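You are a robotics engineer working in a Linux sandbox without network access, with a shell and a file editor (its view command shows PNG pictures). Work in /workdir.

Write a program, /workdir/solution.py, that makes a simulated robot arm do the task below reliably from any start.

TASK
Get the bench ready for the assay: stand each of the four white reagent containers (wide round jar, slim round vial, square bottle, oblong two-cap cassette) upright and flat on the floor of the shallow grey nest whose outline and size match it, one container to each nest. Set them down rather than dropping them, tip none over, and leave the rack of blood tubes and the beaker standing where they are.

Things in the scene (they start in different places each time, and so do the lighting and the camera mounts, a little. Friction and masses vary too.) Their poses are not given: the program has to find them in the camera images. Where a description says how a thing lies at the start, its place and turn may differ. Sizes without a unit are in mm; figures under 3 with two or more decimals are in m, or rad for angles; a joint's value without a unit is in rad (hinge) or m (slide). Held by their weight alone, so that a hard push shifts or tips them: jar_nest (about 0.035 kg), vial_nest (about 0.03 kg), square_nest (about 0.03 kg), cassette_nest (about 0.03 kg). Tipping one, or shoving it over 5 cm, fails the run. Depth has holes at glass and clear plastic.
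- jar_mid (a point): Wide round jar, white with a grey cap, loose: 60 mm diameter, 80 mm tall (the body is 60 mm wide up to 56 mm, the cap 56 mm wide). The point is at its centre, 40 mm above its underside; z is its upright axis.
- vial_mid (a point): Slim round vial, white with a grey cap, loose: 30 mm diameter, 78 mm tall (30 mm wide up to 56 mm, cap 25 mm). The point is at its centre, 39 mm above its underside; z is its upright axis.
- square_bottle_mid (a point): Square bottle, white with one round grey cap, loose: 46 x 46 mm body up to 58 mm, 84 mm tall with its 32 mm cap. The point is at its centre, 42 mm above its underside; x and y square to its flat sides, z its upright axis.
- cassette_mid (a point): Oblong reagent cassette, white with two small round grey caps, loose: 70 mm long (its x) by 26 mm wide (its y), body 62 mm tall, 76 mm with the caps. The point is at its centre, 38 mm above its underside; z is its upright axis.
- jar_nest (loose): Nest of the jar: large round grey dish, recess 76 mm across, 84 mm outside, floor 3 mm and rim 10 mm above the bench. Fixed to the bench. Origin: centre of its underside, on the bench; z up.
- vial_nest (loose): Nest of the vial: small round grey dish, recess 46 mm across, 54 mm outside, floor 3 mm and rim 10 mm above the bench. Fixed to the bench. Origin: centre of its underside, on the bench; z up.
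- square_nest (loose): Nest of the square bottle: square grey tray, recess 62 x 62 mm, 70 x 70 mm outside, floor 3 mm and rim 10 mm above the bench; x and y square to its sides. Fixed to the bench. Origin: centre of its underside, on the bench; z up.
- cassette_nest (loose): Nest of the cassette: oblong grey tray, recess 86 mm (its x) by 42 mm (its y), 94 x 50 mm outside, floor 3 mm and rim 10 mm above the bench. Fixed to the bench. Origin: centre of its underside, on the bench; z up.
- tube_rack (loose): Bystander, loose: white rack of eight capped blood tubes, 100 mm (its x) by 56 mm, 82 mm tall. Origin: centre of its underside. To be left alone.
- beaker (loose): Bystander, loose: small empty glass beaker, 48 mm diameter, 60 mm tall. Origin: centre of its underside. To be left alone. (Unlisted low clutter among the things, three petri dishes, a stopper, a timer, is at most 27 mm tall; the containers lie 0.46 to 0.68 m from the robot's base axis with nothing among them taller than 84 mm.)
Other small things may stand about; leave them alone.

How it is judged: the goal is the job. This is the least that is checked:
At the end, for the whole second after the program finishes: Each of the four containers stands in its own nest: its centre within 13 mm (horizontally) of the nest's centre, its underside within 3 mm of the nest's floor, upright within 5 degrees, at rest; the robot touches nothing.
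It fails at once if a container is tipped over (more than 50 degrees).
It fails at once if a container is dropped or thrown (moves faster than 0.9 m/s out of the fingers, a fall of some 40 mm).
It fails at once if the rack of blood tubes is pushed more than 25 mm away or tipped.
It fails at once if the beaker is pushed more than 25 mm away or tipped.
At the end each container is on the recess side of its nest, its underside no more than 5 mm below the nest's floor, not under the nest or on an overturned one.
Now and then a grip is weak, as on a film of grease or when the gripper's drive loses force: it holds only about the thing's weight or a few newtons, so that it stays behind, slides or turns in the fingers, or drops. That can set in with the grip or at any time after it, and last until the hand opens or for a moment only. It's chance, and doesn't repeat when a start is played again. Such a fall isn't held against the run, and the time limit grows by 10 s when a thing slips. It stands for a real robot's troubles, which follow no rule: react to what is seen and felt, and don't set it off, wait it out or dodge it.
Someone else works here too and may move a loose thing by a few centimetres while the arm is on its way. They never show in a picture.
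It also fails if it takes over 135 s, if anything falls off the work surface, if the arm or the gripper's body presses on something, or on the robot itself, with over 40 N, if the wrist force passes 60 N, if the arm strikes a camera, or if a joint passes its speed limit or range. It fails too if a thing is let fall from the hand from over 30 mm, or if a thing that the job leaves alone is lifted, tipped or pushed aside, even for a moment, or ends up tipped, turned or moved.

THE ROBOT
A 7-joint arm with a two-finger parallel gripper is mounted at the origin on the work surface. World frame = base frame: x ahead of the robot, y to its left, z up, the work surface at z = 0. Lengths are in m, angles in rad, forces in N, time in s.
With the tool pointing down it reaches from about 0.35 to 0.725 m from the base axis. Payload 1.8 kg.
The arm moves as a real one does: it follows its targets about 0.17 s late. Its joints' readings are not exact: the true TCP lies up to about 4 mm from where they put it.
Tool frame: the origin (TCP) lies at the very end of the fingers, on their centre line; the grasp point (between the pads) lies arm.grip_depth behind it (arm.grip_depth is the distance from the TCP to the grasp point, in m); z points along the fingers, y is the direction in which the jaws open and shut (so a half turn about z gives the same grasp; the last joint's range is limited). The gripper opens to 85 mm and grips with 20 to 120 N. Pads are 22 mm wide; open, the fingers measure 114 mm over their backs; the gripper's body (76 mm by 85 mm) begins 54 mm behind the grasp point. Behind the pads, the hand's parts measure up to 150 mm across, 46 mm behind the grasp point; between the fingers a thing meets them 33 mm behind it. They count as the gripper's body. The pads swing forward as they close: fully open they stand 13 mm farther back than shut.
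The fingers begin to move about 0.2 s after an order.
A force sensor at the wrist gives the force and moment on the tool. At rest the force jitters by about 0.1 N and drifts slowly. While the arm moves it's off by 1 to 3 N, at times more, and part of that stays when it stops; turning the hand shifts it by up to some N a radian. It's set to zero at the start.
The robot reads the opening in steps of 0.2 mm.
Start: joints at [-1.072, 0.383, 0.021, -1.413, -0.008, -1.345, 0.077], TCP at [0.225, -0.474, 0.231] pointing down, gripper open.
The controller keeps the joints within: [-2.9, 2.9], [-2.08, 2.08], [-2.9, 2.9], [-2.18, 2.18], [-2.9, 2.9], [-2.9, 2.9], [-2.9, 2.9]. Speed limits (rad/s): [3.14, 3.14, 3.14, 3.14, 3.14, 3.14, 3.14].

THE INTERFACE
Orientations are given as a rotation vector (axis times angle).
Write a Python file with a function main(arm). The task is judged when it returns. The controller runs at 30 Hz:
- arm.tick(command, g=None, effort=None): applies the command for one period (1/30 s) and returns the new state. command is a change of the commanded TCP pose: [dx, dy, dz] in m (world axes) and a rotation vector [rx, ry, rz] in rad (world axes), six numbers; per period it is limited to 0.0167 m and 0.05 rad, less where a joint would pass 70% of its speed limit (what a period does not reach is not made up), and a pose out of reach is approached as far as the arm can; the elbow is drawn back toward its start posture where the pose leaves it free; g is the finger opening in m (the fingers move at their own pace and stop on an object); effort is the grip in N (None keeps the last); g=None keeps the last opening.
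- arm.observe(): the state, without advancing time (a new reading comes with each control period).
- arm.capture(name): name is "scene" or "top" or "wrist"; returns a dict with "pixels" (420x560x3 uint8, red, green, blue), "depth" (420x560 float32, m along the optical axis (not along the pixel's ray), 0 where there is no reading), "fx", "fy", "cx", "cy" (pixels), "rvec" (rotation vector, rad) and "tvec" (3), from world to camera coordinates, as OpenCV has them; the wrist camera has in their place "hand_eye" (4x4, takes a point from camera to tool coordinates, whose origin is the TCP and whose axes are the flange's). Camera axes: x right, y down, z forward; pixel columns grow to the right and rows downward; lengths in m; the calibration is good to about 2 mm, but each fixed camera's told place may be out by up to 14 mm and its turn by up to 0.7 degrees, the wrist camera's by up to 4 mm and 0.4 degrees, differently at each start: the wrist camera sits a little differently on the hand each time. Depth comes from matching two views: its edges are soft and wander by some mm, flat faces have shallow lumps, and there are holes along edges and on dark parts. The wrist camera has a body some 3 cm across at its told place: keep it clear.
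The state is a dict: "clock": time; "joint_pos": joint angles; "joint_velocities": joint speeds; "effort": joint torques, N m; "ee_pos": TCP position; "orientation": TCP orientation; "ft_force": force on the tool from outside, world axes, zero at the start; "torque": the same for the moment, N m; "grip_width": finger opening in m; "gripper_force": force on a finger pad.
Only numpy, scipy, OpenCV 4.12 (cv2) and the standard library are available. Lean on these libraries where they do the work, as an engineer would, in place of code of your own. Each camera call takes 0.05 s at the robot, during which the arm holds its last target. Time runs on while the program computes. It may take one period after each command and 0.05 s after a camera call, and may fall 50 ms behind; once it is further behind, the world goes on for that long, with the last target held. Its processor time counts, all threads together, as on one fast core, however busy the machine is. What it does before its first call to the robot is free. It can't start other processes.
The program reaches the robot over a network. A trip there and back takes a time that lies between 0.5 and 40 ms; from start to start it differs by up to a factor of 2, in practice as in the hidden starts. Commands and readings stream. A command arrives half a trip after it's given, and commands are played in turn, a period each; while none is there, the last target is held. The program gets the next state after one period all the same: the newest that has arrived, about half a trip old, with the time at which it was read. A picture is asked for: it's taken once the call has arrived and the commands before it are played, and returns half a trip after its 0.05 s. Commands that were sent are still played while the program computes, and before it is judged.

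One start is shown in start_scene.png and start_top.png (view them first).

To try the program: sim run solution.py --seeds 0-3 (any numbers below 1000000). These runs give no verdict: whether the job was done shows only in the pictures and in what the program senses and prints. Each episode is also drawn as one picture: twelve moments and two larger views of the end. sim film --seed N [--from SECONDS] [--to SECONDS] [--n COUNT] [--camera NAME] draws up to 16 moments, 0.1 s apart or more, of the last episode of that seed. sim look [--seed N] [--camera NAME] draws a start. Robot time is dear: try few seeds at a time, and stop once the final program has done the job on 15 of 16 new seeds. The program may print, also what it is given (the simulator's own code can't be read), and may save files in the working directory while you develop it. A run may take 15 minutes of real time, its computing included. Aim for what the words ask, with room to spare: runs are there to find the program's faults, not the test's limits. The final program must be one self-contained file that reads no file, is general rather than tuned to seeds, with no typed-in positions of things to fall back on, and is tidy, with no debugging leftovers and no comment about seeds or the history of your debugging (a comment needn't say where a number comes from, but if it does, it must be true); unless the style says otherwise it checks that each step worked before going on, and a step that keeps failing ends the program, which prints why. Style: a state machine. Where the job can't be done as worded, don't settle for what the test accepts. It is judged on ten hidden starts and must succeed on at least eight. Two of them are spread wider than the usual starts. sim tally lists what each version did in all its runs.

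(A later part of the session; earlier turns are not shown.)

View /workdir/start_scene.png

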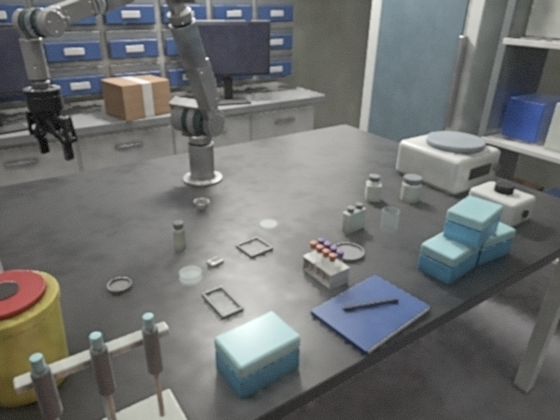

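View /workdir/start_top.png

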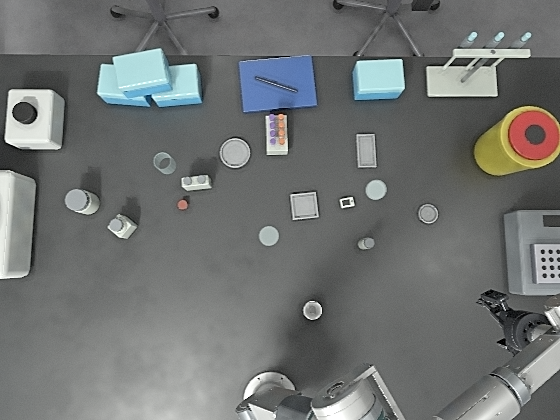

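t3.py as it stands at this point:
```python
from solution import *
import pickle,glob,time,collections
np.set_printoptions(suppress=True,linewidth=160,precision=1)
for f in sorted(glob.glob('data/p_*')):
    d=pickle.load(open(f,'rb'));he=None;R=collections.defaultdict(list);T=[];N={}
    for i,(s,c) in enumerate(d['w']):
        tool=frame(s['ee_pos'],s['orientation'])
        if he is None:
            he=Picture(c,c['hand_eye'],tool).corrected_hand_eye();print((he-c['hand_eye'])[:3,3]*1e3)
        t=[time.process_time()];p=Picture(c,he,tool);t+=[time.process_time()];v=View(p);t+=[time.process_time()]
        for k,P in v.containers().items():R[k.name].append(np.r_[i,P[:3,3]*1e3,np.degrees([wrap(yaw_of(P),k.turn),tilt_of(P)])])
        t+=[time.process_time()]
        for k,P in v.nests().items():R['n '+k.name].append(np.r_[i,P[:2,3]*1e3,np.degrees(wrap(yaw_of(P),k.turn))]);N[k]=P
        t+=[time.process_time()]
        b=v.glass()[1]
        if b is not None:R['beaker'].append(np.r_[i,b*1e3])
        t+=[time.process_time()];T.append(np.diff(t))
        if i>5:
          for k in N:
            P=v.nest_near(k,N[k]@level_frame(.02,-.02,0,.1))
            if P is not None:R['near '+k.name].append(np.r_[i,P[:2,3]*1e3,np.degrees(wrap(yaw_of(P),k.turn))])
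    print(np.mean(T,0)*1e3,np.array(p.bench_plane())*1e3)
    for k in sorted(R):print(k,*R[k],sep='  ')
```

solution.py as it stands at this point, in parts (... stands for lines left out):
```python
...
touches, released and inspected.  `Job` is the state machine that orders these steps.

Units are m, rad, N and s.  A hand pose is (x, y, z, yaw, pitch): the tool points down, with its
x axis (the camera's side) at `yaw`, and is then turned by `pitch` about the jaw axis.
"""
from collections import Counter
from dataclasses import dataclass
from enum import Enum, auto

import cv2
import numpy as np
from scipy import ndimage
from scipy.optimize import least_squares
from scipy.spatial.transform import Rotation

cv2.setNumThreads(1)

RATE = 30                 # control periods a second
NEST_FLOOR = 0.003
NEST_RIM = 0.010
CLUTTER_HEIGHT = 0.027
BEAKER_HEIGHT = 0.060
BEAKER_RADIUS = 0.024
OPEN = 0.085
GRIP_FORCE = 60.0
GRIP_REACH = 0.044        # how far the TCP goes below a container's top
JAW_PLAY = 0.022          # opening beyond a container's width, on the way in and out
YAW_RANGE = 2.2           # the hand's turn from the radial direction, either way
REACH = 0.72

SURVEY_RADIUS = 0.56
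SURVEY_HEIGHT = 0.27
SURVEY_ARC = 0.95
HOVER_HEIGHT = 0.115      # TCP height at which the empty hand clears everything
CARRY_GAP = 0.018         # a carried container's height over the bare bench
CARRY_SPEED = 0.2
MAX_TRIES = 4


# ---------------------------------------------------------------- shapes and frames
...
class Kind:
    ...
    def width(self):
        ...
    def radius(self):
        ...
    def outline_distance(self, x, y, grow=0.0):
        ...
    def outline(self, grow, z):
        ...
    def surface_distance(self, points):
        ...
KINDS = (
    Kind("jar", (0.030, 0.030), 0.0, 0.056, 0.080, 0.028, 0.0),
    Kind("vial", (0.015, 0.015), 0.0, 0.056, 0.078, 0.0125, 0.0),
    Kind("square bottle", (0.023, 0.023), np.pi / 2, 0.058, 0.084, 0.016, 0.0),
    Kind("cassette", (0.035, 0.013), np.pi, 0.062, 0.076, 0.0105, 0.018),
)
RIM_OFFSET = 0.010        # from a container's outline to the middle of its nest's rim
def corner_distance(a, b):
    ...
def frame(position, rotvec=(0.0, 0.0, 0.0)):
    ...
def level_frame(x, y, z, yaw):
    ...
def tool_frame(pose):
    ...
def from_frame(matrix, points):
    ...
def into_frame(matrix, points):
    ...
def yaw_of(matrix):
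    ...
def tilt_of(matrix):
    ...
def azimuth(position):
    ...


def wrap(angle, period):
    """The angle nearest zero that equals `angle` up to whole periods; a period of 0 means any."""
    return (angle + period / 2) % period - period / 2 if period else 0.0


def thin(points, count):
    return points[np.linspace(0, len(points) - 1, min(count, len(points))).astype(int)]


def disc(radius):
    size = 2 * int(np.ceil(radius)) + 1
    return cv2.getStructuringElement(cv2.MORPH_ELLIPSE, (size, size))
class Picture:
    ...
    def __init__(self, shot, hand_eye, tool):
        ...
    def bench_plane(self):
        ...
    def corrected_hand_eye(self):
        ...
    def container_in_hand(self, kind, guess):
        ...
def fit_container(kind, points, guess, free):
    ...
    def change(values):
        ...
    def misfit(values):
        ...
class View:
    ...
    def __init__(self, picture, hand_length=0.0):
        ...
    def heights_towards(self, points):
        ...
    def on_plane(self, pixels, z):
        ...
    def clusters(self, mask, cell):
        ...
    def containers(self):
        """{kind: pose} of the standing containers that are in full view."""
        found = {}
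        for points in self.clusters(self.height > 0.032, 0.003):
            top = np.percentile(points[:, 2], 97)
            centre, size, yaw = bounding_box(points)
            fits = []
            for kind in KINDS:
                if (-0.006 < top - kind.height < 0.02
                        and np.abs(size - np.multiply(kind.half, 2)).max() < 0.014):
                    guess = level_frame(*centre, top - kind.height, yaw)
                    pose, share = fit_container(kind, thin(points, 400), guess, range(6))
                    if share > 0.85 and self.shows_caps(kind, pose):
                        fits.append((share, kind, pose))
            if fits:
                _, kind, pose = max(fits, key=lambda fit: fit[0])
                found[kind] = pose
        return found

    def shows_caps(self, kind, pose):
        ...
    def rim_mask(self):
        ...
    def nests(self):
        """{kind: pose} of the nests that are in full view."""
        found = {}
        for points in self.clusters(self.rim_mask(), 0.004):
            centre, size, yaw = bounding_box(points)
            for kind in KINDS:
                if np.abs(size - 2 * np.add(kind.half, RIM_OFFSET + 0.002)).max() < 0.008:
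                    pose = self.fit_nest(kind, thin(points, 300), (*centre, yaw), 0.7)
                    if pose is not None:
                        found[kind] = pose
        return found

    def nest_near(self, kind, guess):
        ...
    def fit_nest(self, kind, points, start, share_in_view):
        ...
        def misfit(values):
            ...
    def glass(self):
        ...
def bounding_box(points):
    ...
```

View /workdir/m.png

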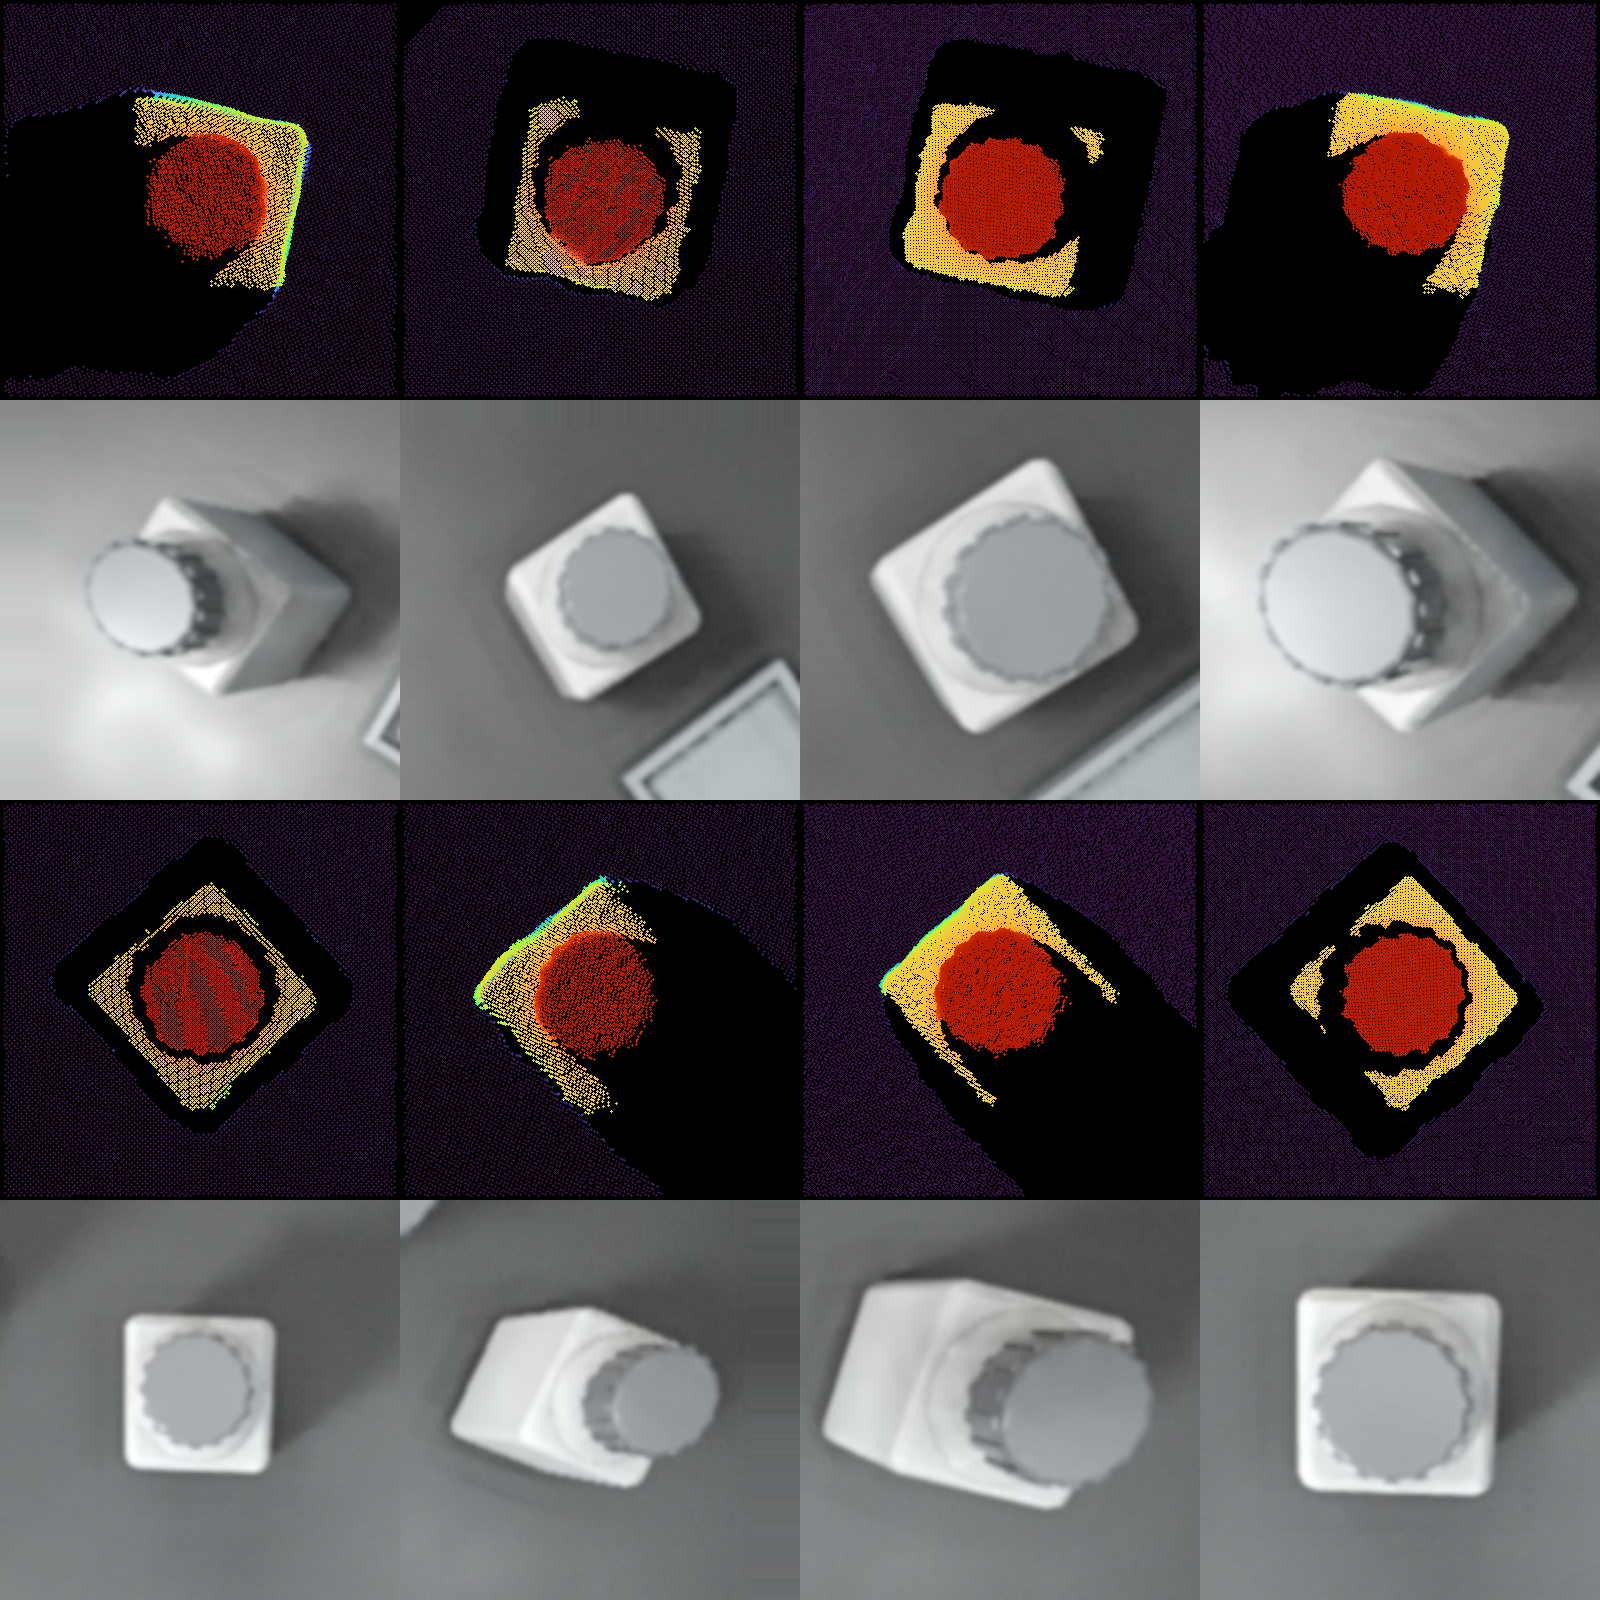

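```bash
cd /workdir; python3 - <<'E'
s=open('solution.py').read()
s=s.replace('''                found[kind] = pose
        return found

    def shows_caps''','''                found[kind] = self.square_up(kind, pose, points) if kind.turn else pose
        return found

    def square_up(self, kind, pose, points):
        """Turn `pose` so that the outline runs between the container and the bench seen past it."""
        bench = self.points[::2, ::2][(self.good & (self.height < 0.03))[::2, ::2]]
        eye = self.camera[:3, 3]
        past = eye + (bench - eye) * (pose[2, 3] + kind.shoulder - eye[2]) / (bench - eye)[:, 2:]
        past = into_frame(pose, past)
        past = past[np.hypot(past[:, 0], past[:, 1]) < kind.radius + 0.006]
        turns = np.radians(np.arange(-45, 45, 0.5))[:, None]

        def distances(local):
            x, y, _ = thin(local, 500).T
            return kind.outline_distance(x * np.cos(turns) + y * np.sin(turns),
                                         y * np.cos(turns) - x * np.sin(turns))

        cost = (np.maximum(distances(into_frame(pose, points)) + 0.004, 0) ** 2).sum(axis=1)
        cost += (np.maximum(0.005 - distances(past), 0) ** 2).sum(axis=1)
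        return pose @ level_frame(0, 0, 0, turns[cost.argmin(), 0])

    def shows_caps''')
open('solution.py','w').write(s)
E
OMP_NUM_THREADS=1 python3 t3.py | grep -E '^(sq|cas|\[)'
```

```text
[-0.   2.   0.4]
[ 1.7  3.4 16.4  4.5  1.6] [0.2 0.  0. ]
cassette  [   0.   448.3 -462.9   -0.1  -56.7    0.6]  [  14.   447.  -463.1   -0.1  -56.9    0.1]
square bottle  [  10.   653.  -109.7    0.   -39.3    0. ]  [  11.   652.3 -110.7   -0.1  -39.3    0.2]
[-0.  -2.3  1.6]
[ 1.4  3.  17.4  5.2  1.6] [ 0.2  0.1 -0.1]
cassette  [   0.   546.9 -328.3   -0.2  -81.6    0.7]  [   1.   546.7 -328.8   -0.2  -80.6    0.5]  [  12.   546.3 -329.1   -0.2  -81.5    0.3]  [  13.   547.1 -328.5   -0.1  -81.7    0.1]
square bottle  [  4.  444.2 439.5  -0.3 -12.    0.1]  [  5.  443.2 439.9  -0.1 -12.1   0.7]  [  6.  444.5 440.7  -0.3 -11.5   0.6]  [  7.  444.4 439.1  -0.2 -12.7   0.2]
[-0.  -0.5  1.4]
[ 1.2  2.9 14.5  5.1  1.5] [ 0.2  0.2 -0.4]
cassette  [   2.   434.  -108.6   -0.5   24.4    1.1]
square bottle  [   0.   443.1 -422.1   -0.6   41.4    0.6]  [   1.   442.5 -422.3   -0.5   41.4    1. ]  [  13.   443.8 -422.1   -0.5   42.9    0.4]  [  14.   445.7 -424.5   -0.6   41.5    0.3]
```

```bash
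cd /workdir; python3 - <<'E'
s=open('solution.py').read()
s=s.replace("from scipy import ndimage\n","from scipy import ndimage, sparse\n").replace("from scipy.spatial.transform import Rotation\n","from scipy.sparse.csgraph import dijkstra\nfrom scipy.spatial.transform import Rotation\n").replace("HOVER_HEIGHT = 0.115 ","HOVER_HEIGHT = 0.11  ")
s+='''

# ---------------------------------------------------------------- the bench and free space

def hand_boxes(opening):
    """The hand as boxes: (centre x, centre y, half x, half y, height of underside over the TCP)."""
    return ((0, 0, 0.013, opening / 2 + 0.015, 0.0),           # pads
            (0, 0, 0.014, opening / 2 + 0.022, 0.025),         # finger backs
            (0, 0, 0.020, opening / 2 + 0.033, 0.042),         # knuckles
            (0, 0, 0.040, 0.075, 0.072),                       # body
            (0.071, -0.018, 0.025, 0.025, 0.115))              # camera


class Bench:
    """What is known of the bench: the poses of containers and nests, and a height map."""
    CELL = 0.004
    CORNER = np.array([0.0, -0.84])
    SHAPE = (228, 420)
    POOL = 3                  # routes are planned on cells this many times larger

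    def __init__(self):
        self.containers, self.nests = {}, {}
        self.beaker_sightings = []
        self.solid = np.zeros(self.SHAPE, np.float32)
        self.glass = np.zeros(self.SHAPE, bool)
        self.places = self.CORNER + self.CELL * (np.moveaxis(np.indices(self.SHAPE), 0, -1) + 0.5)

    def cells(self, points):
        index = ((points[:, :2] - self.CORNER) / self.CELL).astype(int)
        return np.ravel_multi_index(index.T, self.SHAPE, mode="clip")

    def take_in(self, view):
        """Update everything from a view; returns the containers that it shows."""
        points = view.points[view.good]
        seen = np.full(self.solid.size, -1, np.float32)
        np.maximum.at(seen, self.cells(points), points[:, 2])
        seen = seen.reshape(self.SHAPE)
        self.solid = np.where(seen > -1, np.maximum(seen, 0), self.solid)
        covered, beaker = view.glass()
        self.glass.flat[self.cells(covered)] = True
        if beaker is not None:
            self.beaker_sightings.append(beaker)
        self.nests.update(view.nests())
        containers = view.containers()
        self.containers.update(containers)
        return containers

    def footprint(self, kind, pose, grow):
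        local = (self.places - pose[:2, 3]) @ pose[:2, :2]
        return kind.outline_distance(local[..., 0], local[..., 1]) < grow

    def take_away(self, kind):
        """Strike a container from the map, once it is in the hand."""
        self.solid[self.footprint(kind, self.containers.pop(kind), 0.008)] = 0

    def heights(self, without):
        """The height map with glass and containers drawn in, leaving out one container."""
        heights = self.solid.copy()
        for kind, pose in self.containers.items():
            if kind is without:
                heights[self.footprint(kind, pose, 0.008)] = 0
            else:
                body = self.footprint(kind, pose, 0)
                heights[body] = np.maximum(heights[body], kind.shoulder + pose[2, 3])
        glass_height = CLUTTER_HEIGHT if self.beaker_sightings else BEAKER_HEIGHT
        heights = np.maximum(heights, self.glass * np.float32(glass_height))
        if self.beaker_sightings:
            gap = np.linalg.norm(self.places - np.median(self.beaker_sightings, axis=0), axis=-1)
            heights[gap < BEAKER_RADIUS + 0.006] = BEAKER_HEIGHT
        return heights

    def best_yaw(self, kind, target, position, present_yaw):
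        """The hand's yaw for gripping or releasing at `position`, square to the frame `target`.

        Returns it with the hand's sideways clearance there.
        """
        heights = self.heights(without=kind)
        near = (heights > 0.015) & (np.linalg.norm(self.places - position[:2], axis=-1) < 0.14)
        obstacles = np.c_[self.places[near], heights[near]]
        radial, step = azimuth(position), kind.turn or np.pi / 18
        turns = wrap(yaw_of(target) - radial, step) + step * np.arange(-18, 19)
        options = []
        for turn in turns[np.abs(turns) <= YAW_RANGE]:
            x, y, z = into_frame(tool_frame((*position, radial + turn, 0)), obstacles).T
            clearance = min(
                corner_distance(np.abs(x - cx) - hx, np.abs(y - cy) - hy)[-z > up - 0.005]
                .min(initial=0.025) for cx, cy, hx, hy, up in hand_boxes(kind.width + JAW_PLAY))
            effort = 0.002 * abs(turn) + 0.002 * abs(radial + turn - present_yaw)
            options.append((clearance - effort, radial + turn, clearance))
        return max(options)[1:]

    def carry_heights(self, kind, tcp_height):
        """On the coarse grid: how high a carried container's underside must be, and how high
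        the things beneath it are."""
        rows, columns = self.SHAPE
        heights = self.heights(without=kind).reshape(
            rows // self.POOL, self.POOL, columns // self.POOL, self.POOL).max(axis=(1, 3))

        def highest_within(radius):
            return cv2.dilate(heights, disc((radius + 0.004) / (self.CELL * self.POOL)))

        beneath = highest_within(kind.radius)
        need = np.where(beneath > NEST_RIM + 0.003, beneath + 0.012, CARRY_GAP)
        for cx, cy, hx, hy, up in hand_boxes(kind.width):
            radius = np.hypot(abs(cx) + hx, abs(cy) + hy)
            need = np.maximum(need, highest_within(radius) + 0.010 - tcp_height - up)
        return need, beneath

    def route(self, kind, tcp_height, start, goal):
        """Points (x, y, height of underside) along which to carry a container.

        The route goes round things rather than over them, so that a container that slips
        has only a short way to fall, onto bare bench.
        """
        need, beneath = self.carry_heights(kind, tcp_height)
        size = self.CELL * self.POOL
        places = self.places[self.POOL // 2::self.POOL, self.POOL // 2::self.POOL]
        radius = np.linalg.norm(places, axis=-1)
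        climb = need - CARRY_GAP
        cost = (1 + climb / 0.015 + cv2.dilate(climb, disc(0.03 / size)) / 0.05
                + 1.5 * (beneath > 0.006) + 100 * ((radius < 0.36) | (radius > REACH - 0.01)))
        index = np.arange(cost.size).reshape(cost.shape)
        edges = [(index[1:-1, 1:-1].ravel(), np.roll(index, step, (0, 1))[1:-1, 1:-1].ravel(),
                  np.hypot(*step)) for step in ((0, 1), (1, 0), (1, 1), (1, -1))]
        tails, heads = (np.concatenate([edge[n] for edge in edges]) for n in (0, 1))
        weights = np.concatenate([(cost.flat[a] + cost.flat[b]) * length for a, b, length in edges])
        first, last = (np.linalg.norm(places - end[:2], axis=-1).argmin() for end in (start, goal))
        graph = sparse.csr_matrix((weights, (tails, heads)), shape=(cost.size, cost.size))
        onward = dijkstra(graph, directed=False, indices=last, return_predecessors=True)[1]
        nodes = [first]
        while nodes[-1] != last:
            nodes.append(onward[nodes[-1]])
        line = np.vstack([start[:2], places.reshape(-1, 2)[nodes[1:-1]], goal[:2]])
        line = ndimage.zoom(line, (3, 1), order=1)
        line = ndimage.gaussian_filter1d(line, 4, axis=0, mode="nearest")
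        line += np.linspace(start[:2] - line[0], goal[:2] - line[-1], len(line))
        z = need[tuple(((line - self.CORNER) / size).astype(int).T)]
        along = arc_length(line)
        z = (z - np.maximum(np.abs(along - along[:, None]) - 0.008, 0)).max(axis=1)
        return np.c_[line, ndimage.gaussian_filter1d(z, 1.5, mode="nearest")]


def arc_length(points):
    return np.r_[0, np.cumsum(np.linalg.norm(np.diff(points, axis=0), axis=1))]


# ---------------------------------------------------------------- the robot

class Robot:
    """Smooth moves between hand poses, the gripper and the wrist camera."""
    TURN_SPEED = 1.3
    RAMP = 10                 # periods over which a move gathers speed

    def __init__(self, arm):
        self.arm = arm
        self.state = arm.observe()
        self.opening = OPEN
        self.sent = self.tool()                     # the controller's target, as far as is known
        self.pose = np.r_[self.sent[:3, 3], yaw_of(self.sent), 0]
        self.wait(0.4)
        self.sent = self.tool()
        shot = arm.capture("wrist")
        self.hand_eye = Picture(shot, shot["hand_eye"], self.tool()).corrected_hand_eye()

    def tool(self):
        return frame(self.state["ee_pos"], self.state["orientation"])

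    def picture(self):
        return Picture(self.arm.capture("wrist"), self.hand_eye, self.tool())

    def step(self, pose):
        """Command a pose for one period."""
        target = tool_frame(pose)
        shift = target[:3, 3] - self.sent[:3, 3]
        turn = Rotation.from_matrix(target[:3, :3] @ self.sent[:3, :3].T).as_rotvec()
        shift /= max(1, np.linalg.norm(shift) / 0.016)
        turn /= max(1, np.linalg.norm(turn) / 0.049)
        self.state = self.arm.tick(np.r_[shift, turn], self.opening, GRIP_FORCE)
        self.sent[:3, 3] += shift
        self.sent[:3, :3] = frame((0, 0, 0), turn)[:3, :3] @ self.sent[:3, :3]
        self.pose = np.array(pose, float)

    def wait(self, seconds):
        for _ in range(round(seconds * RATE)):
            self.step(self.pose)

    def settle(self):
        """Wait until the hand rests at its pose, making up for what the controller left out."""
        self.wait(0.2)
        for _ in range(3):
            for _ in range(RATE):
                before = self.state["ee_pos"]
                self.step(self.pose)
                if (np.linalg.norm(self.state["ee_pos"] - before) < 0.0003
                        and np.abs(self.state["joint_velocities"]).max() < 0.08):
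                    break
            error = np.linalg.inv(tool_frame(self.pose)) @ self.tool()
            if (np.linalg.norm(error[:3, 3]) < 0.0025
                    and Rotation.from_matrix(error[:3, :3]).magnitude() < 0.012):
                return
            self.wait(0.2)
            self.sent = self.tool()
            self.wait(0.3)

    def follow(self, poses, speed, stop=None):
        """Move through poses from the present one; False if `stop()` cut the move short."""
        poses = np.vstack([self.pose, poses])
        steps = np.diff(poses, axis=0)
        times = np.r_[0, np.cumsum(np.maximum(
            np.linalg.norm(steps[:, :3], axis=1) / speed,
            np.linalg.norm(steps[:, 3:], axis=1) / self.TURN_SPEED) + 1e-9)]
        pace = np.convolve(np.ones(int(times[-1] * RATE) + 1), np.ones(self.RAMP))
        for time in np.cumsum(pace) / pace.sum() * times[-1]:
            self.step([np.interp(time, times, column) for column in poses.T])
            if stop and stop():
                return False
        return True

    def travel(self, pose):
        """Move the empty hand along an arc round the base, and let it settle."""
        ends = np.array([self.pose, pose], float)
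        ends[:, :2] = [(np.hypot(*end[:2]), azimuth(end)) for end in ends]
        arc = np.linspace(*ends, 30)
        arc[:, :2] = arc[:, :1] * np.c_[np.cos(arc[:, 1]), np.sin(arc[:, 1])]
        self.follow(arc, 0.35)
        self.settle()

    def at_height(self, z):
        return np.r_[self.pose[:2], z, self.pose[3:]]

    def rise_to(self, z):
        if z > self.pose[2]:
            self.follow(self.at_height(z), 0.15)

    def feel_down(self, z, speed, force):
        """Go straight down to z, or until the hand is pushed up by `force`; True if it was."""
        rest = self.state["ft_force"][2]
        if self.follow(self.at_height(z), speed, lambda: self.state["ft_force"][2] - rest > force):
            return False
        self.step(self.at_height(self.state["ee_pos"][2]))
        return True

    def move_jaws(self, opening):
        """Order an opening and wait until the fingers stand still."""
        self.opening = opening
        self.wait(0.3)
        widths = []
        while len(widths) < 2 * RATE and (len(widths) < 4 or np.ptp(widths[-4:]) > 0.0003):
            self.step(self.pose)
            widths.append(self.state["grip_width"])
        return widths[-1]


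# ---------------------------------------------------------------- the job

class State(Enum):
    SURVEY = auto()
    CHOOSE = auto()
    APPROACH = auto()
    SEARCH = auto()
    GRIP = auto()
    LIFT = auto()
    CARRY = auto()
    ALIGN = auto()
    SET_DOWN = auto()
    RELEASE = auto()
    RECOVER = auto()
    INSPECT = auto()
    DONE = auto()


class JobFailed(Exception):
    pass


class Job:
    """The state machine: each state is the method of its name, and returns the next state."""

    def __init__(self, arm):
        self.robot = Robot(arm)
        self.bench = Bench()
        self.placed = []          # containers seen standing in their nests
        self.confirmed = set()    # those seen there again after the last one was placed
        self.setbacks = Counter()
        self.kind = None          # the container being worked on
        self.hold = None          # its pose in the tool frame, while it is held
        self.hold_width = None

    def run(self):
        state = State.SURVEY
        while state is not State.DONE:
            state = getattr(self, state.name.lower())()

    def report(self, text):
        print(f"{self.robot.state['clock']:6.1f} s  {text}")

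    def setback(self, problem, next_state):
        """Note a failed step and go on to `next_state`, unless that step keeps failing."""
        problem = f"{self.kind.name}: {problem}" if self.kind else problem
        self.report(problem)
        self.setbacks[problem] += 1
        if self.setbacks[problem] >= MAX_TRIES:
            raise JobFailed(f"{problem} ({MAX_TRIES} times)")
        return next_state

    def look(self):
        view = View(self.robot.picture())
        return view, self.bench.take_in(view)

    def survey(self):
        """Sweep the work area with the camera's wide side along the radius."""
        robot, bench = self.robot, self.bench
        robot.rise_to(SURVEY_HEIGHT - 0.05)
        robot.opening = OPEN
        arc = SURVEY_ARC + 0.1 * ("not everything was found" in self.setbacks)
        for angle in np.linspace(-arc, arc, 9) * (1 if robot.pose[1] < 0 else -1):
            robot.travel((SURVEY_RADIUS * np.cos(angle), SURVEY_RADIUS * np.sin(angle),
                          SURVEY_HEIGHT, angle + np.pi / 2, 0))
            self.look()
        missing = [kind.name for kind in KINDS if kind not in bench.containers]
        missing += [kind.name + " nest" for kind in KINDS if kind not in bench.nests]
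        if missing:
            self.report("not seen: " + ", ".join(missing))
            return self.setback("not everything was found", State.SURVEY)
        return State.CHOOSE

    def choose(self):
        """Take the nearest container that has room round it; at the end, recheck them all."""
        robot, bench = self.robot, self.bench
        waiting = [kind for kind in KINDS if kind not in self.placed]
        unconfirmed = [kind for kind in self.placed if kind not in self.confirmed]

        def distance(kind):
            return np.linalg.norm(bench.containers[kind][:2, 3] - robot.pose[:2])

        def trouble(kind):
            return distance(kind) + 100 * max(0, 0.008 - self.grip_pose(kind)[1])

        if waiting:
            self.kind = min(waiting, key=trouble)
            return State.APPROACH
        if unconfirmed:
            self.kind = min(unconfirmed, key=distance)
            robot.opening = OPEN
            position = bench.containers[self.kind][:2, 3]
            robot.travel((*position, HOVER_HEIGHT + 0.02, azimuth(position), 0))
            return State.INSPECT
        self.report("all four containers stand in their nests")
        return State.DONE

    def grip_pose(self, kind):
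        """The hand pose for gripping a container where it stands, and the clearance there."""
        container = self.bench.containers[kind]
        position = from_frame(container, np.array([0, 0, kind.height / 2]))
        position[2] += kind.height / 2 - GRIP_REACH
        yaw, clearance = self.bench.best_yaw(kind, container, position, self.robot.pose[3])
        return np.r_[position, yaw, 0], clearance

    def approach(self):
        """Hover over the container until a fresh picture shows it right under the hand."""
        robot, kind = self.robot, self.kind
        robot.opening = min(OPEN, kind.width + JAW_PLAY)
        for _ in range(MAX_TRIES):
            pose, _ = self.grip_pose(kind)
            robot.travel((*pose[:2], HOVER_HEIGHT, *pose[3:]))
            if kind not in self.look()[1]:
                return self.setback("not where it was last seen", State.SEARCH)
            if np.linalg.norm(self.bench.containers[kind][:2, 3] - pose[:2]) < 0.008:
                return State.GRIP
        return self.setback("does not stay in place", State.APPROACH)

    def search(self):
        """Look for the container from higher up, then over the whole bench."""
        robot = self.robot
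        robot.opening = OPEN
        for z, back in ((0.17, 0.03), (SURVEY_HEIGHT, 0.0)):
            heading = np.array([np.cos(robot.pose[3]), np.sin(robot.pose[3])])
            robot.travel((*within_reach(robot.pose[:2] - back * heading), z, robot.pose[3], 0))
            if self.kind in self.look()[1]:
                return State.APPROACH
        self.bench.containers.pop(self.kind, None)
        return State.SURVEY

    def grip(self):
        robot, kind = self.robot, self.kind
        pose, clearance = self.grip_pose(kind)
        if clearance < 0:
            self.report(f"{kind.name}: little room for the fingers")
        robot.follow((*pose[:2], HOVER_HEIGHT - 0.01, *pose[3:]), 0.1)
        if robot.feel_down(pose[2], 0.1, force=7.0):
            robot.rise_to(HOVER_HEIGHT)
            return self.setback("the fingers met something on the way down", State.APPROACH)
        robot.settle()
        guess = np.linalg.inv(tool_frame(pose)) @ level_frame(
            *pose[:2], pose[2] + GRIP_REACH - kind.height, pose[3])
        self.hold_width = robot.move_jaws(0.0)
        self.hold = robot.picture().container_in_hand(kind, guess)
        if (abs(self.hold_width - kind.width) > 0.003 or self.hold is None
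                or abs(self.hold[0, 3]) > 0.008):
            self.let_go()
            return self.setback("the grip is not square on its body", State.APPROACH)
        self.bench.take_away(kind)
        return State.LIFT

    def has_slipped(self, picture):
        """Whether the container has moved in the fingers, or left them, since it was gripped."""
        now = picture.container_in_hand(self.kind, self.hold)
        return (now is None or np.linalg.norm(now[:3, 3] - self.hold[:3, 3]) > 0.004
                or self.jaws_gave_way())

    def jaws_gave_way(self):
        return abs(self.robot.state["grip_width"] - self.hold_width) > 0.0015

    def hand_pose_for(self, x, y, z, yaw):
        """The hand pose that holds the container upright with its underside at (x, y, z)."""
        lean = np.arctan2(self.hold[0, 2], -self.hold[2, 2])
        pitch = lean if abs(lean) > np.radians(2.5) else 0.0
        offset = from_frame(tool_frame((0, 0, 0, yaw, pitch)), self.hold[:3, 3])
        return np.r_[np.array([x, y, z]) - offset, yaw, pitch]

    def underside(self):
        return from_frame(tool_frame(self.robot.pose), self.hold[:3, 3])

    def lift(self):
        """Raise the container off the bench and see that it came along."""
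        robot = self.robot
        robot.follow(robot.at_height(robot.pose[2] + CARRY_GAP - self.underside()[2]), 0.08)
        robot.wait(0.2)
        if self.has_slipped(robot.picture()):
            return self.setback("slipped in the fingers", State.RECOVER)
        return State.CARRY

    def carry(self):
        """Carry the container to its nest, watching the grip on the way."""
        robot, kind = self.robot, self.kind
        nest = self.bench.nests[kind]
        tcp_height = self.hold[2, 3]
        yaw, _ = self.bench.best_yaw(kind, nest, nest[:3, 3] + [0, 0, NEST_FLOOR + tcp_height],
                                     robot.pose[3])
        route = self.bench.route(kind, tcp_height, self.underside(), nest[:3, 3])
        along = arc_length(route) + np.linspace(0, 1e-6, len(route))
        yaws = np.interp(along, along[[0, -1]], [robot.pose[3], yaw])
        poses = [self.hand_pose_for(*point, turn) for point, turn in zip(route, yaws)]
        periods = count(1)

        def slipping():
            if next(periods) % 12 == 0:
                return self.has_slipped(robot.picture())
            return self.jaws_gave_way()

        if not robot.follow(poses, CARRY_SPEED, slipping):
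            return self.setback("slipped in the fingers", State.RECOVER)
        return State.ALIGN

    def align(self):
        """Measure the nest and the held container in one picture, and line them up."""
        robot, kind = self.robot, self.kind
        robot.settle()
        picture = robot.picture()
        if self.has_slipped(picture):
            return self.setback("slipped in the fingers", State.RECOVER)
        view = View(picture, hand_length=self.hold[2, 3])
        self.bench.take_in(view)
        nest = view.nest_near(kind, self.bench.nests[kind])
        if nest is None:
            return self.setback("its nest is not under it", State.RECOVER)
        self.bench.nests[kind] = nest
        here = self.underside()
        if np.linalg.norm(nest[:2, 3] - here[:2]) > 0.008:
            return self.setback("its nest has moved", State.CARRY)
        yaw = robot.pose[3] + wrap(yaw_of(nest) - robot.pose[3], kind.turn)
        robot.follow(self.hand_pose_for(*nest[:2, 3], CARRY_GAP, yaw), 0.1)
        return State.SET_DOWN

    def lower_onto(self, floor):
        """Lower the container until it touches; returns its pose as then seen, or None."""
        robot = self.robot
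        touch = robot.pose[2] - self.underside()[2] + floor
        robot.wait(0.2)
        if not robot.feel_down(touch + 0.004, 0.03, force=4.0):
            robot.feel_down(touch - 0.005, 0.012, force=2.5)
        robot.wait(0.2)
        picture = robot.picture()
        hold = picture.container_in_hand(self.kind, self.hold)
        return None if hold is None else picture.tool @ hold

    def set_down(self):
        robot = self.robot
        pose = self.lower_onto(NEST_FLOOR)
        if pose is not None and pose[2, 3] > NEST_FLOOR + 0.004:
            robot.rise_to(robot.pose[2] + 0.012)
            return self.setback("touched down above the nest's floor", State.ALIGN)
        return State.RELEASE

    def let_go(self):
        self.robot.move_jaws(min(OPEN, self.kind.width + JAW_PLAY))
        self.robot.rise_to(HOVER_HEIGHT)
        self.hold = None

    def release(self):
        self.bench.containers[self.kind] = level_frame(*self.underside(), self.robot.pose[3])
        self.let_go()
        self.confirmed.clear()
        return State.INSPECT

    def recover(self):
        """After a slip: put the container down if it is still held, and start on it afresh."""
        robot, kind = self.robot, self.kind
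        robot.wait(0.2)
        hold = robot.picture().container_in_hand(kind, self.hold)
        if hold is not None:
            self.hold = hold
            self.lower_onto(0.0)
        self.bench.containers[kind] = level_frame(*self.underside()[:2], 0, robot.pose[3])
        self.let_go()
        return State.APPROACH

    def inspect(self):
        """See from above that the container stands upright on the floor of its nest."""
        kind = self.kind
        self.robot.settle()
        view, containers = self.look()
        if kind in self.placed:
            self.placed.remove(kind)
        if kind not in containers:
            return self.setback("not seen after it was set down", State.SEARCH)
        nest = view.nest_near(kind, self.bench.nests[kind])
        if nest is not None:
            self.bench.nests[kind] = nest
        pose = containers[kind]
        offset = np.linalg.norm(pose[:2, 3] - self.bench.nests[kind][:2, 3])
        if offset > 0.009 or abs(pose[2, 3] - NEST_FLOOR) > 0.0025 or tilt_of(pose) > np.radians(4):
            return self.setback("not seated in its nest", State.APPROACH)
        self.report(f"{kind.name}: seated {offset * 1000:.1f} mm off centre, underside at "
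                    f"{pose[2, 3] * 1000:.1f} mm, tilt {np.degrees(tilt_of(pose)):.1f} deg")
        self.placed.append(kind)
        self.confirmed.add(kind)
        return State.CHOOSE


def within_reach(position):
    radius = np.hypot(*position)
    return position * np.clip(radius, 0.37, REACH - 0.04) / radius


def main(arm):
    job = Job(arm)
    try:
        job.run()
    except JobFailed as failure:
        job.report(f"giving up: {failure}")
'''
s=s.replace("from enum import Enum, auto\n","from enum import Enum, auto\nfrom itertools import count\n").replace("def thin(points, count):\n    return points[np.linspace(0, len(points) - 1, min(count, len(points))).astype(int)]","def thin(points, most):\n    return points[np.linspace(0, len(points) - 1, min(most, len(points))).astype(int)]")
open('solution.py','w').write(s)
E
cat > rec_tail.py <<'E'

# ---- development recorder
import pickle as _pk, time as _t
_main = main
class _Rec:
    def __init__(s, arm): s.arm=arm; s.grip_depth=arm.grip_depth; s.log=[]; s.pics=[]; s.ev=[]; s.st=arm.observe()
    def observe(s): return s.arm.observe()
    def tick(s,c,g=None,e=None):
        s.st=s.arm.tick(c,g,e); s.log.append((s.st,c,g)); return s.st
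    def capture(s,n):
        c=s.arm.capture(n); s.pics.append((s.st,c,s.ev[-1][1] if s.ev else '')); return c
def main(arm):
    r=_Rec(arm)
    for st in State:
        n=st.name.lower()
        if hasattr(Job,n):
            def w(self,f=getattr(Job,n),n=n):
                r.ev.append((self.robot.state['clock'],n+' '+(self.kind.name if self.kind else '-'),self.hold)); r.job=self; return f(self)
            setattr(Job,n,w)
    try: _main(r)
    finally:
        name='/workdir/data/r_%d.pkl'%int(_t.time()*100%1e8)
        print(name,' '.join('%s%.0f'%(e[1][:3],e[0]) for e in r.ev))
        _pk.dump(dict(log=r.log,pics=r.pics,ev=r.ev,he=r.job.robot.hand_eye,solid=r.job.bench.solid,glass=r.job.bench.glass),open(name,'wb'))
E
cat > go.sh <<'E'
cd /workdir; cat solution.py rec_tail.py > dev.py; sim run dev.py --seeds $1
E
df -h /workdir | tail -1; bash go.sh 0-1
```

```text
/dev/vda        252G  1.8G   80G   3% /
seed 0: stopped at 64.93 s: the program stopped with an error, or used up its computing time (64.93 s)
  peaks (forces smoothed over 0.04 s; joint_speed as a share of its limit): {'wrist_N': 7.2, 'joint_speed': 0.37}
  printed:
    Traceback (most recent call last):
      File "/workdir/dev.py", line 972, in main
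        _pk.dump(dict(log=r.log,pics=r.pics,ev=r.ev,he=r.job.robot.hand_eye,solid=r.job.bench.solid,glass=r.job.bench.glass),open(name,'wb'))
        ~~~~~~~~^^^^^^^^^^^^^^^^^^^^^^^^^^^^^^^^^^^^^^^^^^^^^^^^^^^^^^^^^^^^^^^^^^^^^^^^^^^^^^^^^^^^^^^^^^^^^^^^^^^^^^^^^^^^^^^^^^^^^^^^^^^^^
    OSError: [Errno 27] File too large
      23.5 s  square bottle: seated 1.7 mm off centre, underside at 2.7 mm, tilt 0.3 deg
      33.6 s  jar: seated 0.6 mm off centre, underside at 2.9 mm, tilt 0.0 deg
      43.5 s  vial: seated 0.4 mm off centre, underside at 2.8 mm, tilt 0.6 deg
      58.4 s  cassette: seated 0.9 mm off centre, underside at 2.8 mm, tilt 0.1 deg
      60.2 s  jar: seated 0.8 mm off centre, underside at 2.9 mm, tilt 0.1 deg
      61.9 s  vial: seated 1.6 mm off centre, underside at 2.8 mm, tilt 1.1 deg
      64.9 s  square bottle: seated 1.3 mm off centre, underside at 2.8 mm, tilt 0.6 deg
      64.9 s  all four containers stand in their nests
    /workdir/data/r_22059974.pkl sur0 cho14 app14 gri15 lif17 car18 ali19 set20 rel22 ins23 cho23 app23 gri25 lif28 car28 ali29 set30 rel32 ins33 cho34 app34 gri35 lif37 car38 ali39 set40 rel42 ins43 cho43 app43 gri47 lif49 car50 ali54 set55 rel57 ins58 cho58 ins60 cho60 ins62 cho62 ins64 cho65
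seed 1: stopped at 69.08 s: the program stopped with an error, or used up its computing time (69.08 s)
  peaks (forces smoothed over 0.04 s; joint_speed as a share of its limit): {'wrist_N': 7.87, 'joint_speed': 0.47}
  printed:
    Traceback (most recent call last):
      File "/workdir/dev.py", line 972, in main
        _pk.dump(dict(log=r.log,pics=r.pics,ev=r.ev,he=r.job.robot.hand_eye,solid=r.job.bench.solid,glass=r.job.bench.glass),open(name,'wb'))
        ~~~~~~~~^^^^^^^^^^^^^^^^^^^^^^^^^^^^^^^^^^^^^^^^^^^^^^^^^^^^^^^^^^^^^^^^^^^^^^^^^^^^^^^^^^^^^^^^^^^^^^^^^^^^^^^^^^^^^^^^^^^^^^^^^^^^^
    OSError: [Errno 27] File too large
      24.2 s  vial: seated 2.0 mm off centre, underside at 2.9 mm, tilt 0.3 deg
      34.4 s  square bottle: seated 2.2 mm off centre, underside at 2.9 mm, tilt 0.2 deg
      46.8 s  jar: seated 0.8 mm off centre, underside at 3.0 mm, tilt 0.2 deg
      62.2 s  cassette: seated 0.8 mm off centre, underside at 2.9 mm, tilt 0.3 deg
      65.2 s  vial: seated 1.8 mm off centre, underside at 2.8 mm, tilt 0.8 deg
      67.3 s  jar: seated 0.7 mm off centre, underside at 3.1 mm, tilt 0.2 deg
      69.0 s  square bottle: seated 2.5 mm off centre, underside at 2.9 mm, tilt 0.1 deg
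      69.0 s  all four containers stand in their nests
    /workdir/data/r_22061150.pkl sur0 cho14 app14 gri15 lif18 car18 ali20 set21 rel23 ins24 cho24 app24 gri26 lif29 car29 ali30 set31 rel33 ins34 cho34 app34 gri36 lif39 car39 ali43 set43 rel45 ins47 cho47 app47 gri50 lif52 car53 ali58 set59 rel61 ins62 cho62 ins65 cho65 ins67 cho67 ins69 cho69
seed 0 drawn, picture: /workdir/pics/film_6_0.png
seed 1 drawn, picture: /workdir/pics/film_6_1.png
2 run
```

View /workdir/pics/film_6_1.png

```bash
cd /workdir; ls -la data; rm data/r_*; python3 - <<'E'
s=open('rec_tail.py').read()
s=s.replace("        _pk.dump(","        r.pics=[(a,{**c,'depth':(c['depth']*2e4).clip(0,65535).astype('u2'),'pixels':cv2.imencode('.jpg',c['pixels'][...,::-1])[1]},e) for a,c,e in r.pics]\n        for i in range(0,len(r.pics),40): _pk.dump(r.pics[i:i+40],open(name+'.%03d'%i,'wb'))\n        _pk.dump(").replace("pics=r.pics,","")
open('rec_tail.py','w').write(s)
E
bash go.sh 2-7
```

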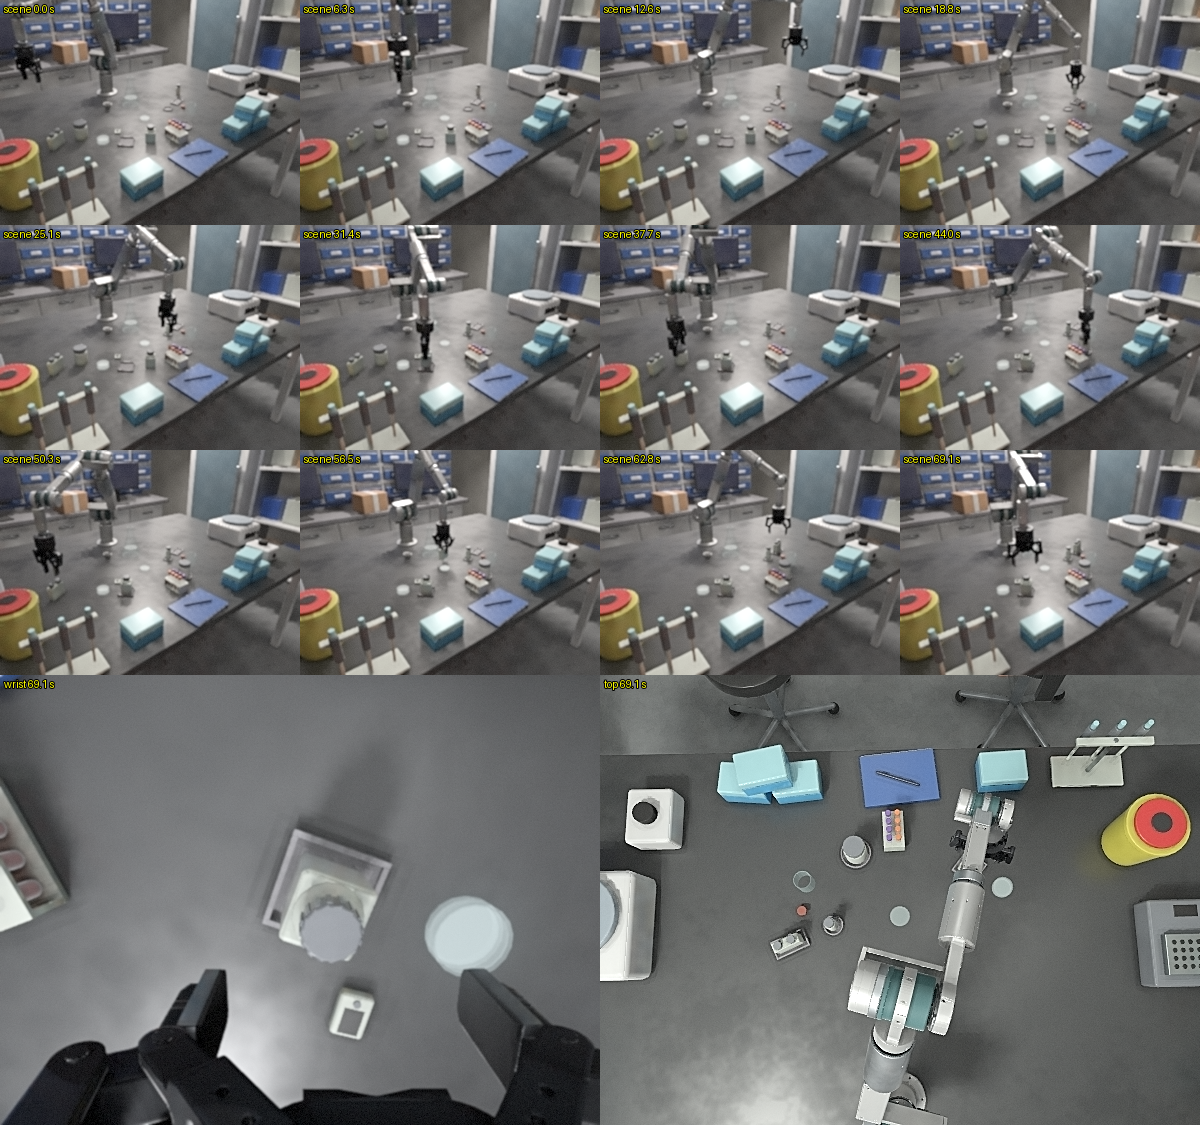

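```text
total 223924
drwxr-xr-x 2 agent agent     4096 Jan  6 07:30 .
drwxr-xr-x 4 agent agent     4096 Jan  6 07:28 ..
-rw-r--r-- 1 agent agent 31690392 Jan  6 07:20 p_17992200081.pkl
-rw-r--r-- 1 agent agent 31690392 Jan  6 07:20 p_17992200083.pkl
-rw-r--r-- 1 agent agent 31690392 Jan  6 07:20 p_17992200119.pkl
-rw-r--r-- 1 agent agent 67108864 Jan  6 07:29 r_22059974.pkl
-rw-r--r-- 1 agent agent 67108864 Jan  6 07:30 r_22061150.pkl
seed 2: ran (75.4 s, 0.17 s of it while the program computed)
  peaks (forces smoothed over 0.04 s; joint_speed as a share of its limit): {'wrist_N': 6.87, 'joint_speed': 0.35}; upsets: ['jar was moved 19 mm at 42.1 s']
  printed:
      24.3 s  vial: seated 1.2 mm off centre, underside at 2.4 mm, tilt 1.1 deg
      39.7 s  cassette: seated 2.7 mm off centre, underside at 2.5 mm, tilt 0.3 deg
      52.2 s  jar: seated 1.5 mm off centre, underside at 2.6 mm, tilt 0.1 deg
      65.0 s  square bottle: seated 1.8 mm off centre, underside at 2.4 mm, tilt 0.3 deg
      66.3 s  vial: seated 3.0 mm off centre, underside at 2.4 mm, tilt 1.0 deg
      70.2 s  cassette: seated 2.4 mm off centre, underside at 2.5 mm, tilt 0.2 deg
      73.9 s  jar: seated 1.3 mm off centre, underside at 2.6 mm, tilt 0.2 deg
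      73.9 s  all four containers stand in their nests
    /workdir/data/r_22078805.pkl sur0 cho15 app15 gri16 lif18 car19 ali20 set21 rel23 ins24 cho24 app24 gri27 lif29 car30 ali35 set36 rel38 ins39 cho40 app40 gri44 lif46 car47 ali48 set49 rel51 ins52 cho52 app52 gri53 lif56 car56 ali61 set62 rel63 ins65 cho65 ins66 cho66 ins68 cho70 ins74 cho74
seed 3: ran (83.7 s, 0.17 s of it while the program computed)
  peaks (forces smoothed over 0.04 s; joint_speed as a share of its limit): {'wrist_N': 10.53, 'joint_speed': 0.42}; upsets: ['jar was moved 25 mm at 6.9 s']
  printed:
      19.1 s  vial: slipped in the fingers
      34.6 s  vial: seated 1.8 mm off centre, underside at 2.9 mm, tilt 0.2 deg
      50.3 s  square bottle: seated 0.6 mm off centre, underside at 2.8 mm, tilt 0.2 deg
      66.3 s  cassette: seated 0.8 mm off centre, underside at 2.9 mm, tilt 0.6 deg
      76.3 s  jar: seated 0.3 mm off centre, underside at 2.9 mm, tilt 0.1 deg
      77.8 s  square bottle: seated 0.6 mm off centre, underside at 2.8 mm, tilt 0.3 deg
      80.2 s  cassette: seated 0.6 mm off centre, underside at 2.8 mm, tilt 0.5 deg
      82.2 s  vial: seated 1.2 mm off centre, underside at 2.9 mm, tilt 0.9 deg
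      82.2 s  all four containers stand in their nests
    /workdir/data/r_22080782.pkl sur0 cho14 app14 gri16 lif18 rec19 app23 gri24 lif26 car27 ali31 set31 rel33 ins34 cho35 app35 gri36 lif38 car39 ali45 set47 rel49 ins50 cho50 app50 gri53 lif55 car56 ali61 set63 rel65 ins66 cho66 app66 gri68 lif70 car71 ali72 set73 rel75 ins76 cho76 ins78 cho78 ins80 cho80 ins82 cho82
seed 4: ran (76.22 s, 0.17 s of it while the program computed)
  peaks (forces smoothed over 0.04 s; joint_speed as a share of its limit): {'wrist_N': 7.79, 'joint_speed': 0.39}
  printed:
      26.5 s  jar: seated 1.6 mm off centre, underside at 3.0 mm, tilt 0.1 deg
      42.3 s  cassette: seated 0.6 mm off centre, underside at 2.9 mm, tilt 1.0 deg
      54.5 s  vial: seated 0.1 mm off centre, underside at 2.9 mm, tilt 0.2 deg
      66.9 s  square bottle: seated 0.3 mm off centre, underside at 2.9 mm, tilt 0.7 deg
      69.6 s  cassette: seated 1.0 mm off centre, underside at 2.9 mm, tilt 0.2 deg
      71.3 s  jar: seated 2.1 mm off centre, underside at 3.0 mm, tilt 0.3 deg
      74.7 s  vial: seated 0.5 mm off centre, underside at 2.7 mm, tilt 0.3 deg
      74.7 s  all four containers stand in their nests
    /workdir/data/r_22077449.pkl sur0 cho14 app14 gri16 lif19 car19 ali22 set23 rel25 ins26 cho26 app26 gri31 lif33 car34 ali38 set39 rel41 ins42 cho42 app42 gri45 lif47 car48 ali49 set51 rel53 ins54 cho55 app55 gri57 lif59 car59 ali63 set64 rel65 ins67 cho67 ins69 cho70 ins71 cho71 ins74 cho75
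seed 5: ran (66.03 s, 0.12 s of it while the program computed)
  peaks (forces smoothed over 0.04 s; joint_speed as a share of its limit): {'wrist_N': 9.22, 'joint_speed': 0.41}
  printed:
      25.6 s  square bottle: seated 2.4 mm off centre, underside at 2.8 mm, tilt 0.4 deg
      36.0 s  vial: seated 1.6 mm off centre, underside at 2.7 mm, tilt 0.3 deg
      47.6 s  jar: seated 0.7 mm off centre, underside at 3.0 mm, tilt 0.2 deg
      58.6 s  cassette: seated 1.0 mm off centre, underside at 2.8 mm, tilt 0.2 deg
      61.0 s  jar: seated 0.9 mm off centre, underside at 2.9 mm, tilt 0.2 deg
      63.2 s  square bottle: seated 2.2 mm off centre, underside at 2.8 mm, tilt 0.5 deg
      64.5 s  vial: seated 2.5 mm off centre, underside at 2.8 mm, tilt 1.7 deg
      64.5 s  all four containers stand in their nests
    /workdir/data/r_22075334.pkl sur0 cho15 app15 gri16 lif18 car19 ali21 set22 rel24 ins25 cho26 app26 gri27 lif29 car30 ali32 set32 rel34 ins36 cho36 app36 gri38 lif41 car41 ali43 set44 rel46 ins47 cho48 app48 gri50 lif52 car53 ali54 set55 rel57 ins58 cho59 ins61 cho61 ins63 cho63 ins64 cho65
seed 6: ran (71.09 s, 0.12 s of it while the program computed)
  peaks (forces smoothed over 0.04 s; joint_speed as a share of its limit): {'wrist_N': 8.66, 'joint_speed': 0.44}
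  printed:
      24.9 s  jar: seated 1.1 mm off centre, underside at 3.2 mm, tilt 0.2 deg
      36.6 s  vial: seated 0.5 mm off centre, underside at 3.1 mm, tilt 0.9 deg
      50.8 s  square bottle: seated 0.3 mm off centre, underside at 3.1 mm, tilt 0.5 deg
      62.7 s  cassette: seated 1.1 mm off centre, underside at 3.1 mm, tilt 0.4 deg
      64.7 s  square bottle: seated 1.2 mm off centre, underside at 3.0 mm, tilt 0.4 deg
      66.0 s  jar: seated 1.0 mm off centre, underside at 3.2 mm, tilt 0.2 deg
      69.6 s  vial: seated 1.3 mm off centre, underside at 3.0 mm, tilt 0.3 deg
      69.6 s  all four containers stand in their nests
    /workdir/data/r_22088828.pkl sur0 cho15 app15 gri17 lif19 car20 ali21 set22 rel23 ins25 cho25 app25 gri26 lif28 car29 ali33 set33 rel35 ins36 cho37 app37 gri39 lif42 car42 ali47 set47 rel49 ins51 cho51 app51 gri53 lif55 car56 ali57 set59 rel61 ins62 cho63 ins64 cho65 ins66 cho66 ins69 cho70
seed 7: ran (82.88 s, 0.2 s of it while the program computed)
  peaks (forces smoothed over 0.04 s; joint_speed as a share of its limit): {'wrist_N': 15.74, 'joint_speed': 0.68}
  printed:
      26.7 s  jar: seated 1.3 mm off centre, underside at 2.9 mm, tilt 0.3 deg
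      40.9 s  square bottle: its nest has moved
      47.1 s  square bottle: seated 1.1 mm off centre, underside at 2.8 mm, tilt 0.4 deg
      61.6 s  cassette: seated 0.2 mm off centre, underside at 2.8 mm, tilt 0.4 deg
      76.1 s  vial: seated 1.3 mm off centre, underside at 2.8 mm, tilt 0.5 deg
      77.7 s  square bottle: seated 0.7 mm off centre, underside at 2.8 mm, tilt 0.5 deg
      79.4 s  jar: seated 1.5 mm off centre, underside at 3.0 mm, tilt 0.0 deg
      81.3 s  cassette: seated 0.4 mm off centre, underside at 2.8 mm, tilt 0.1 deg
      81.3 s  all four containers stand in their nests
    /workdir/data/r_22093561.pkl sur0 cho15 app15 gri16 lif19 car19 ali23 set23 rel25 ins26 cho27 app27 gri29 lif31 car31 ali37 car41 ali42 set44 rel46 ins47 cho47 app47 gri48 lif50 car51 ali57 set58 rel60 ins61 cho62 app62 gri63 lif65 car66 ali71 set73 rel74 ins76 cho76 ins77 cho78 ins79 cho79 ins81 cho81
seed 2 drawn, picture: /workdir/pics/film_12_2.png
seed 3 drawn, picture: /workdir/pics/film_12_3.png
seed 4 drawn, picture: /workdir/pics/film_12_4.png
seed 5 drawn, picture: /workdir/pics/film_12_5.png
seed 6 drawn, picture: /workdir/pics/film_12_6.png
seed 7 drawn, picture: /workdir/pics/film_12_7.png
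6 run
```

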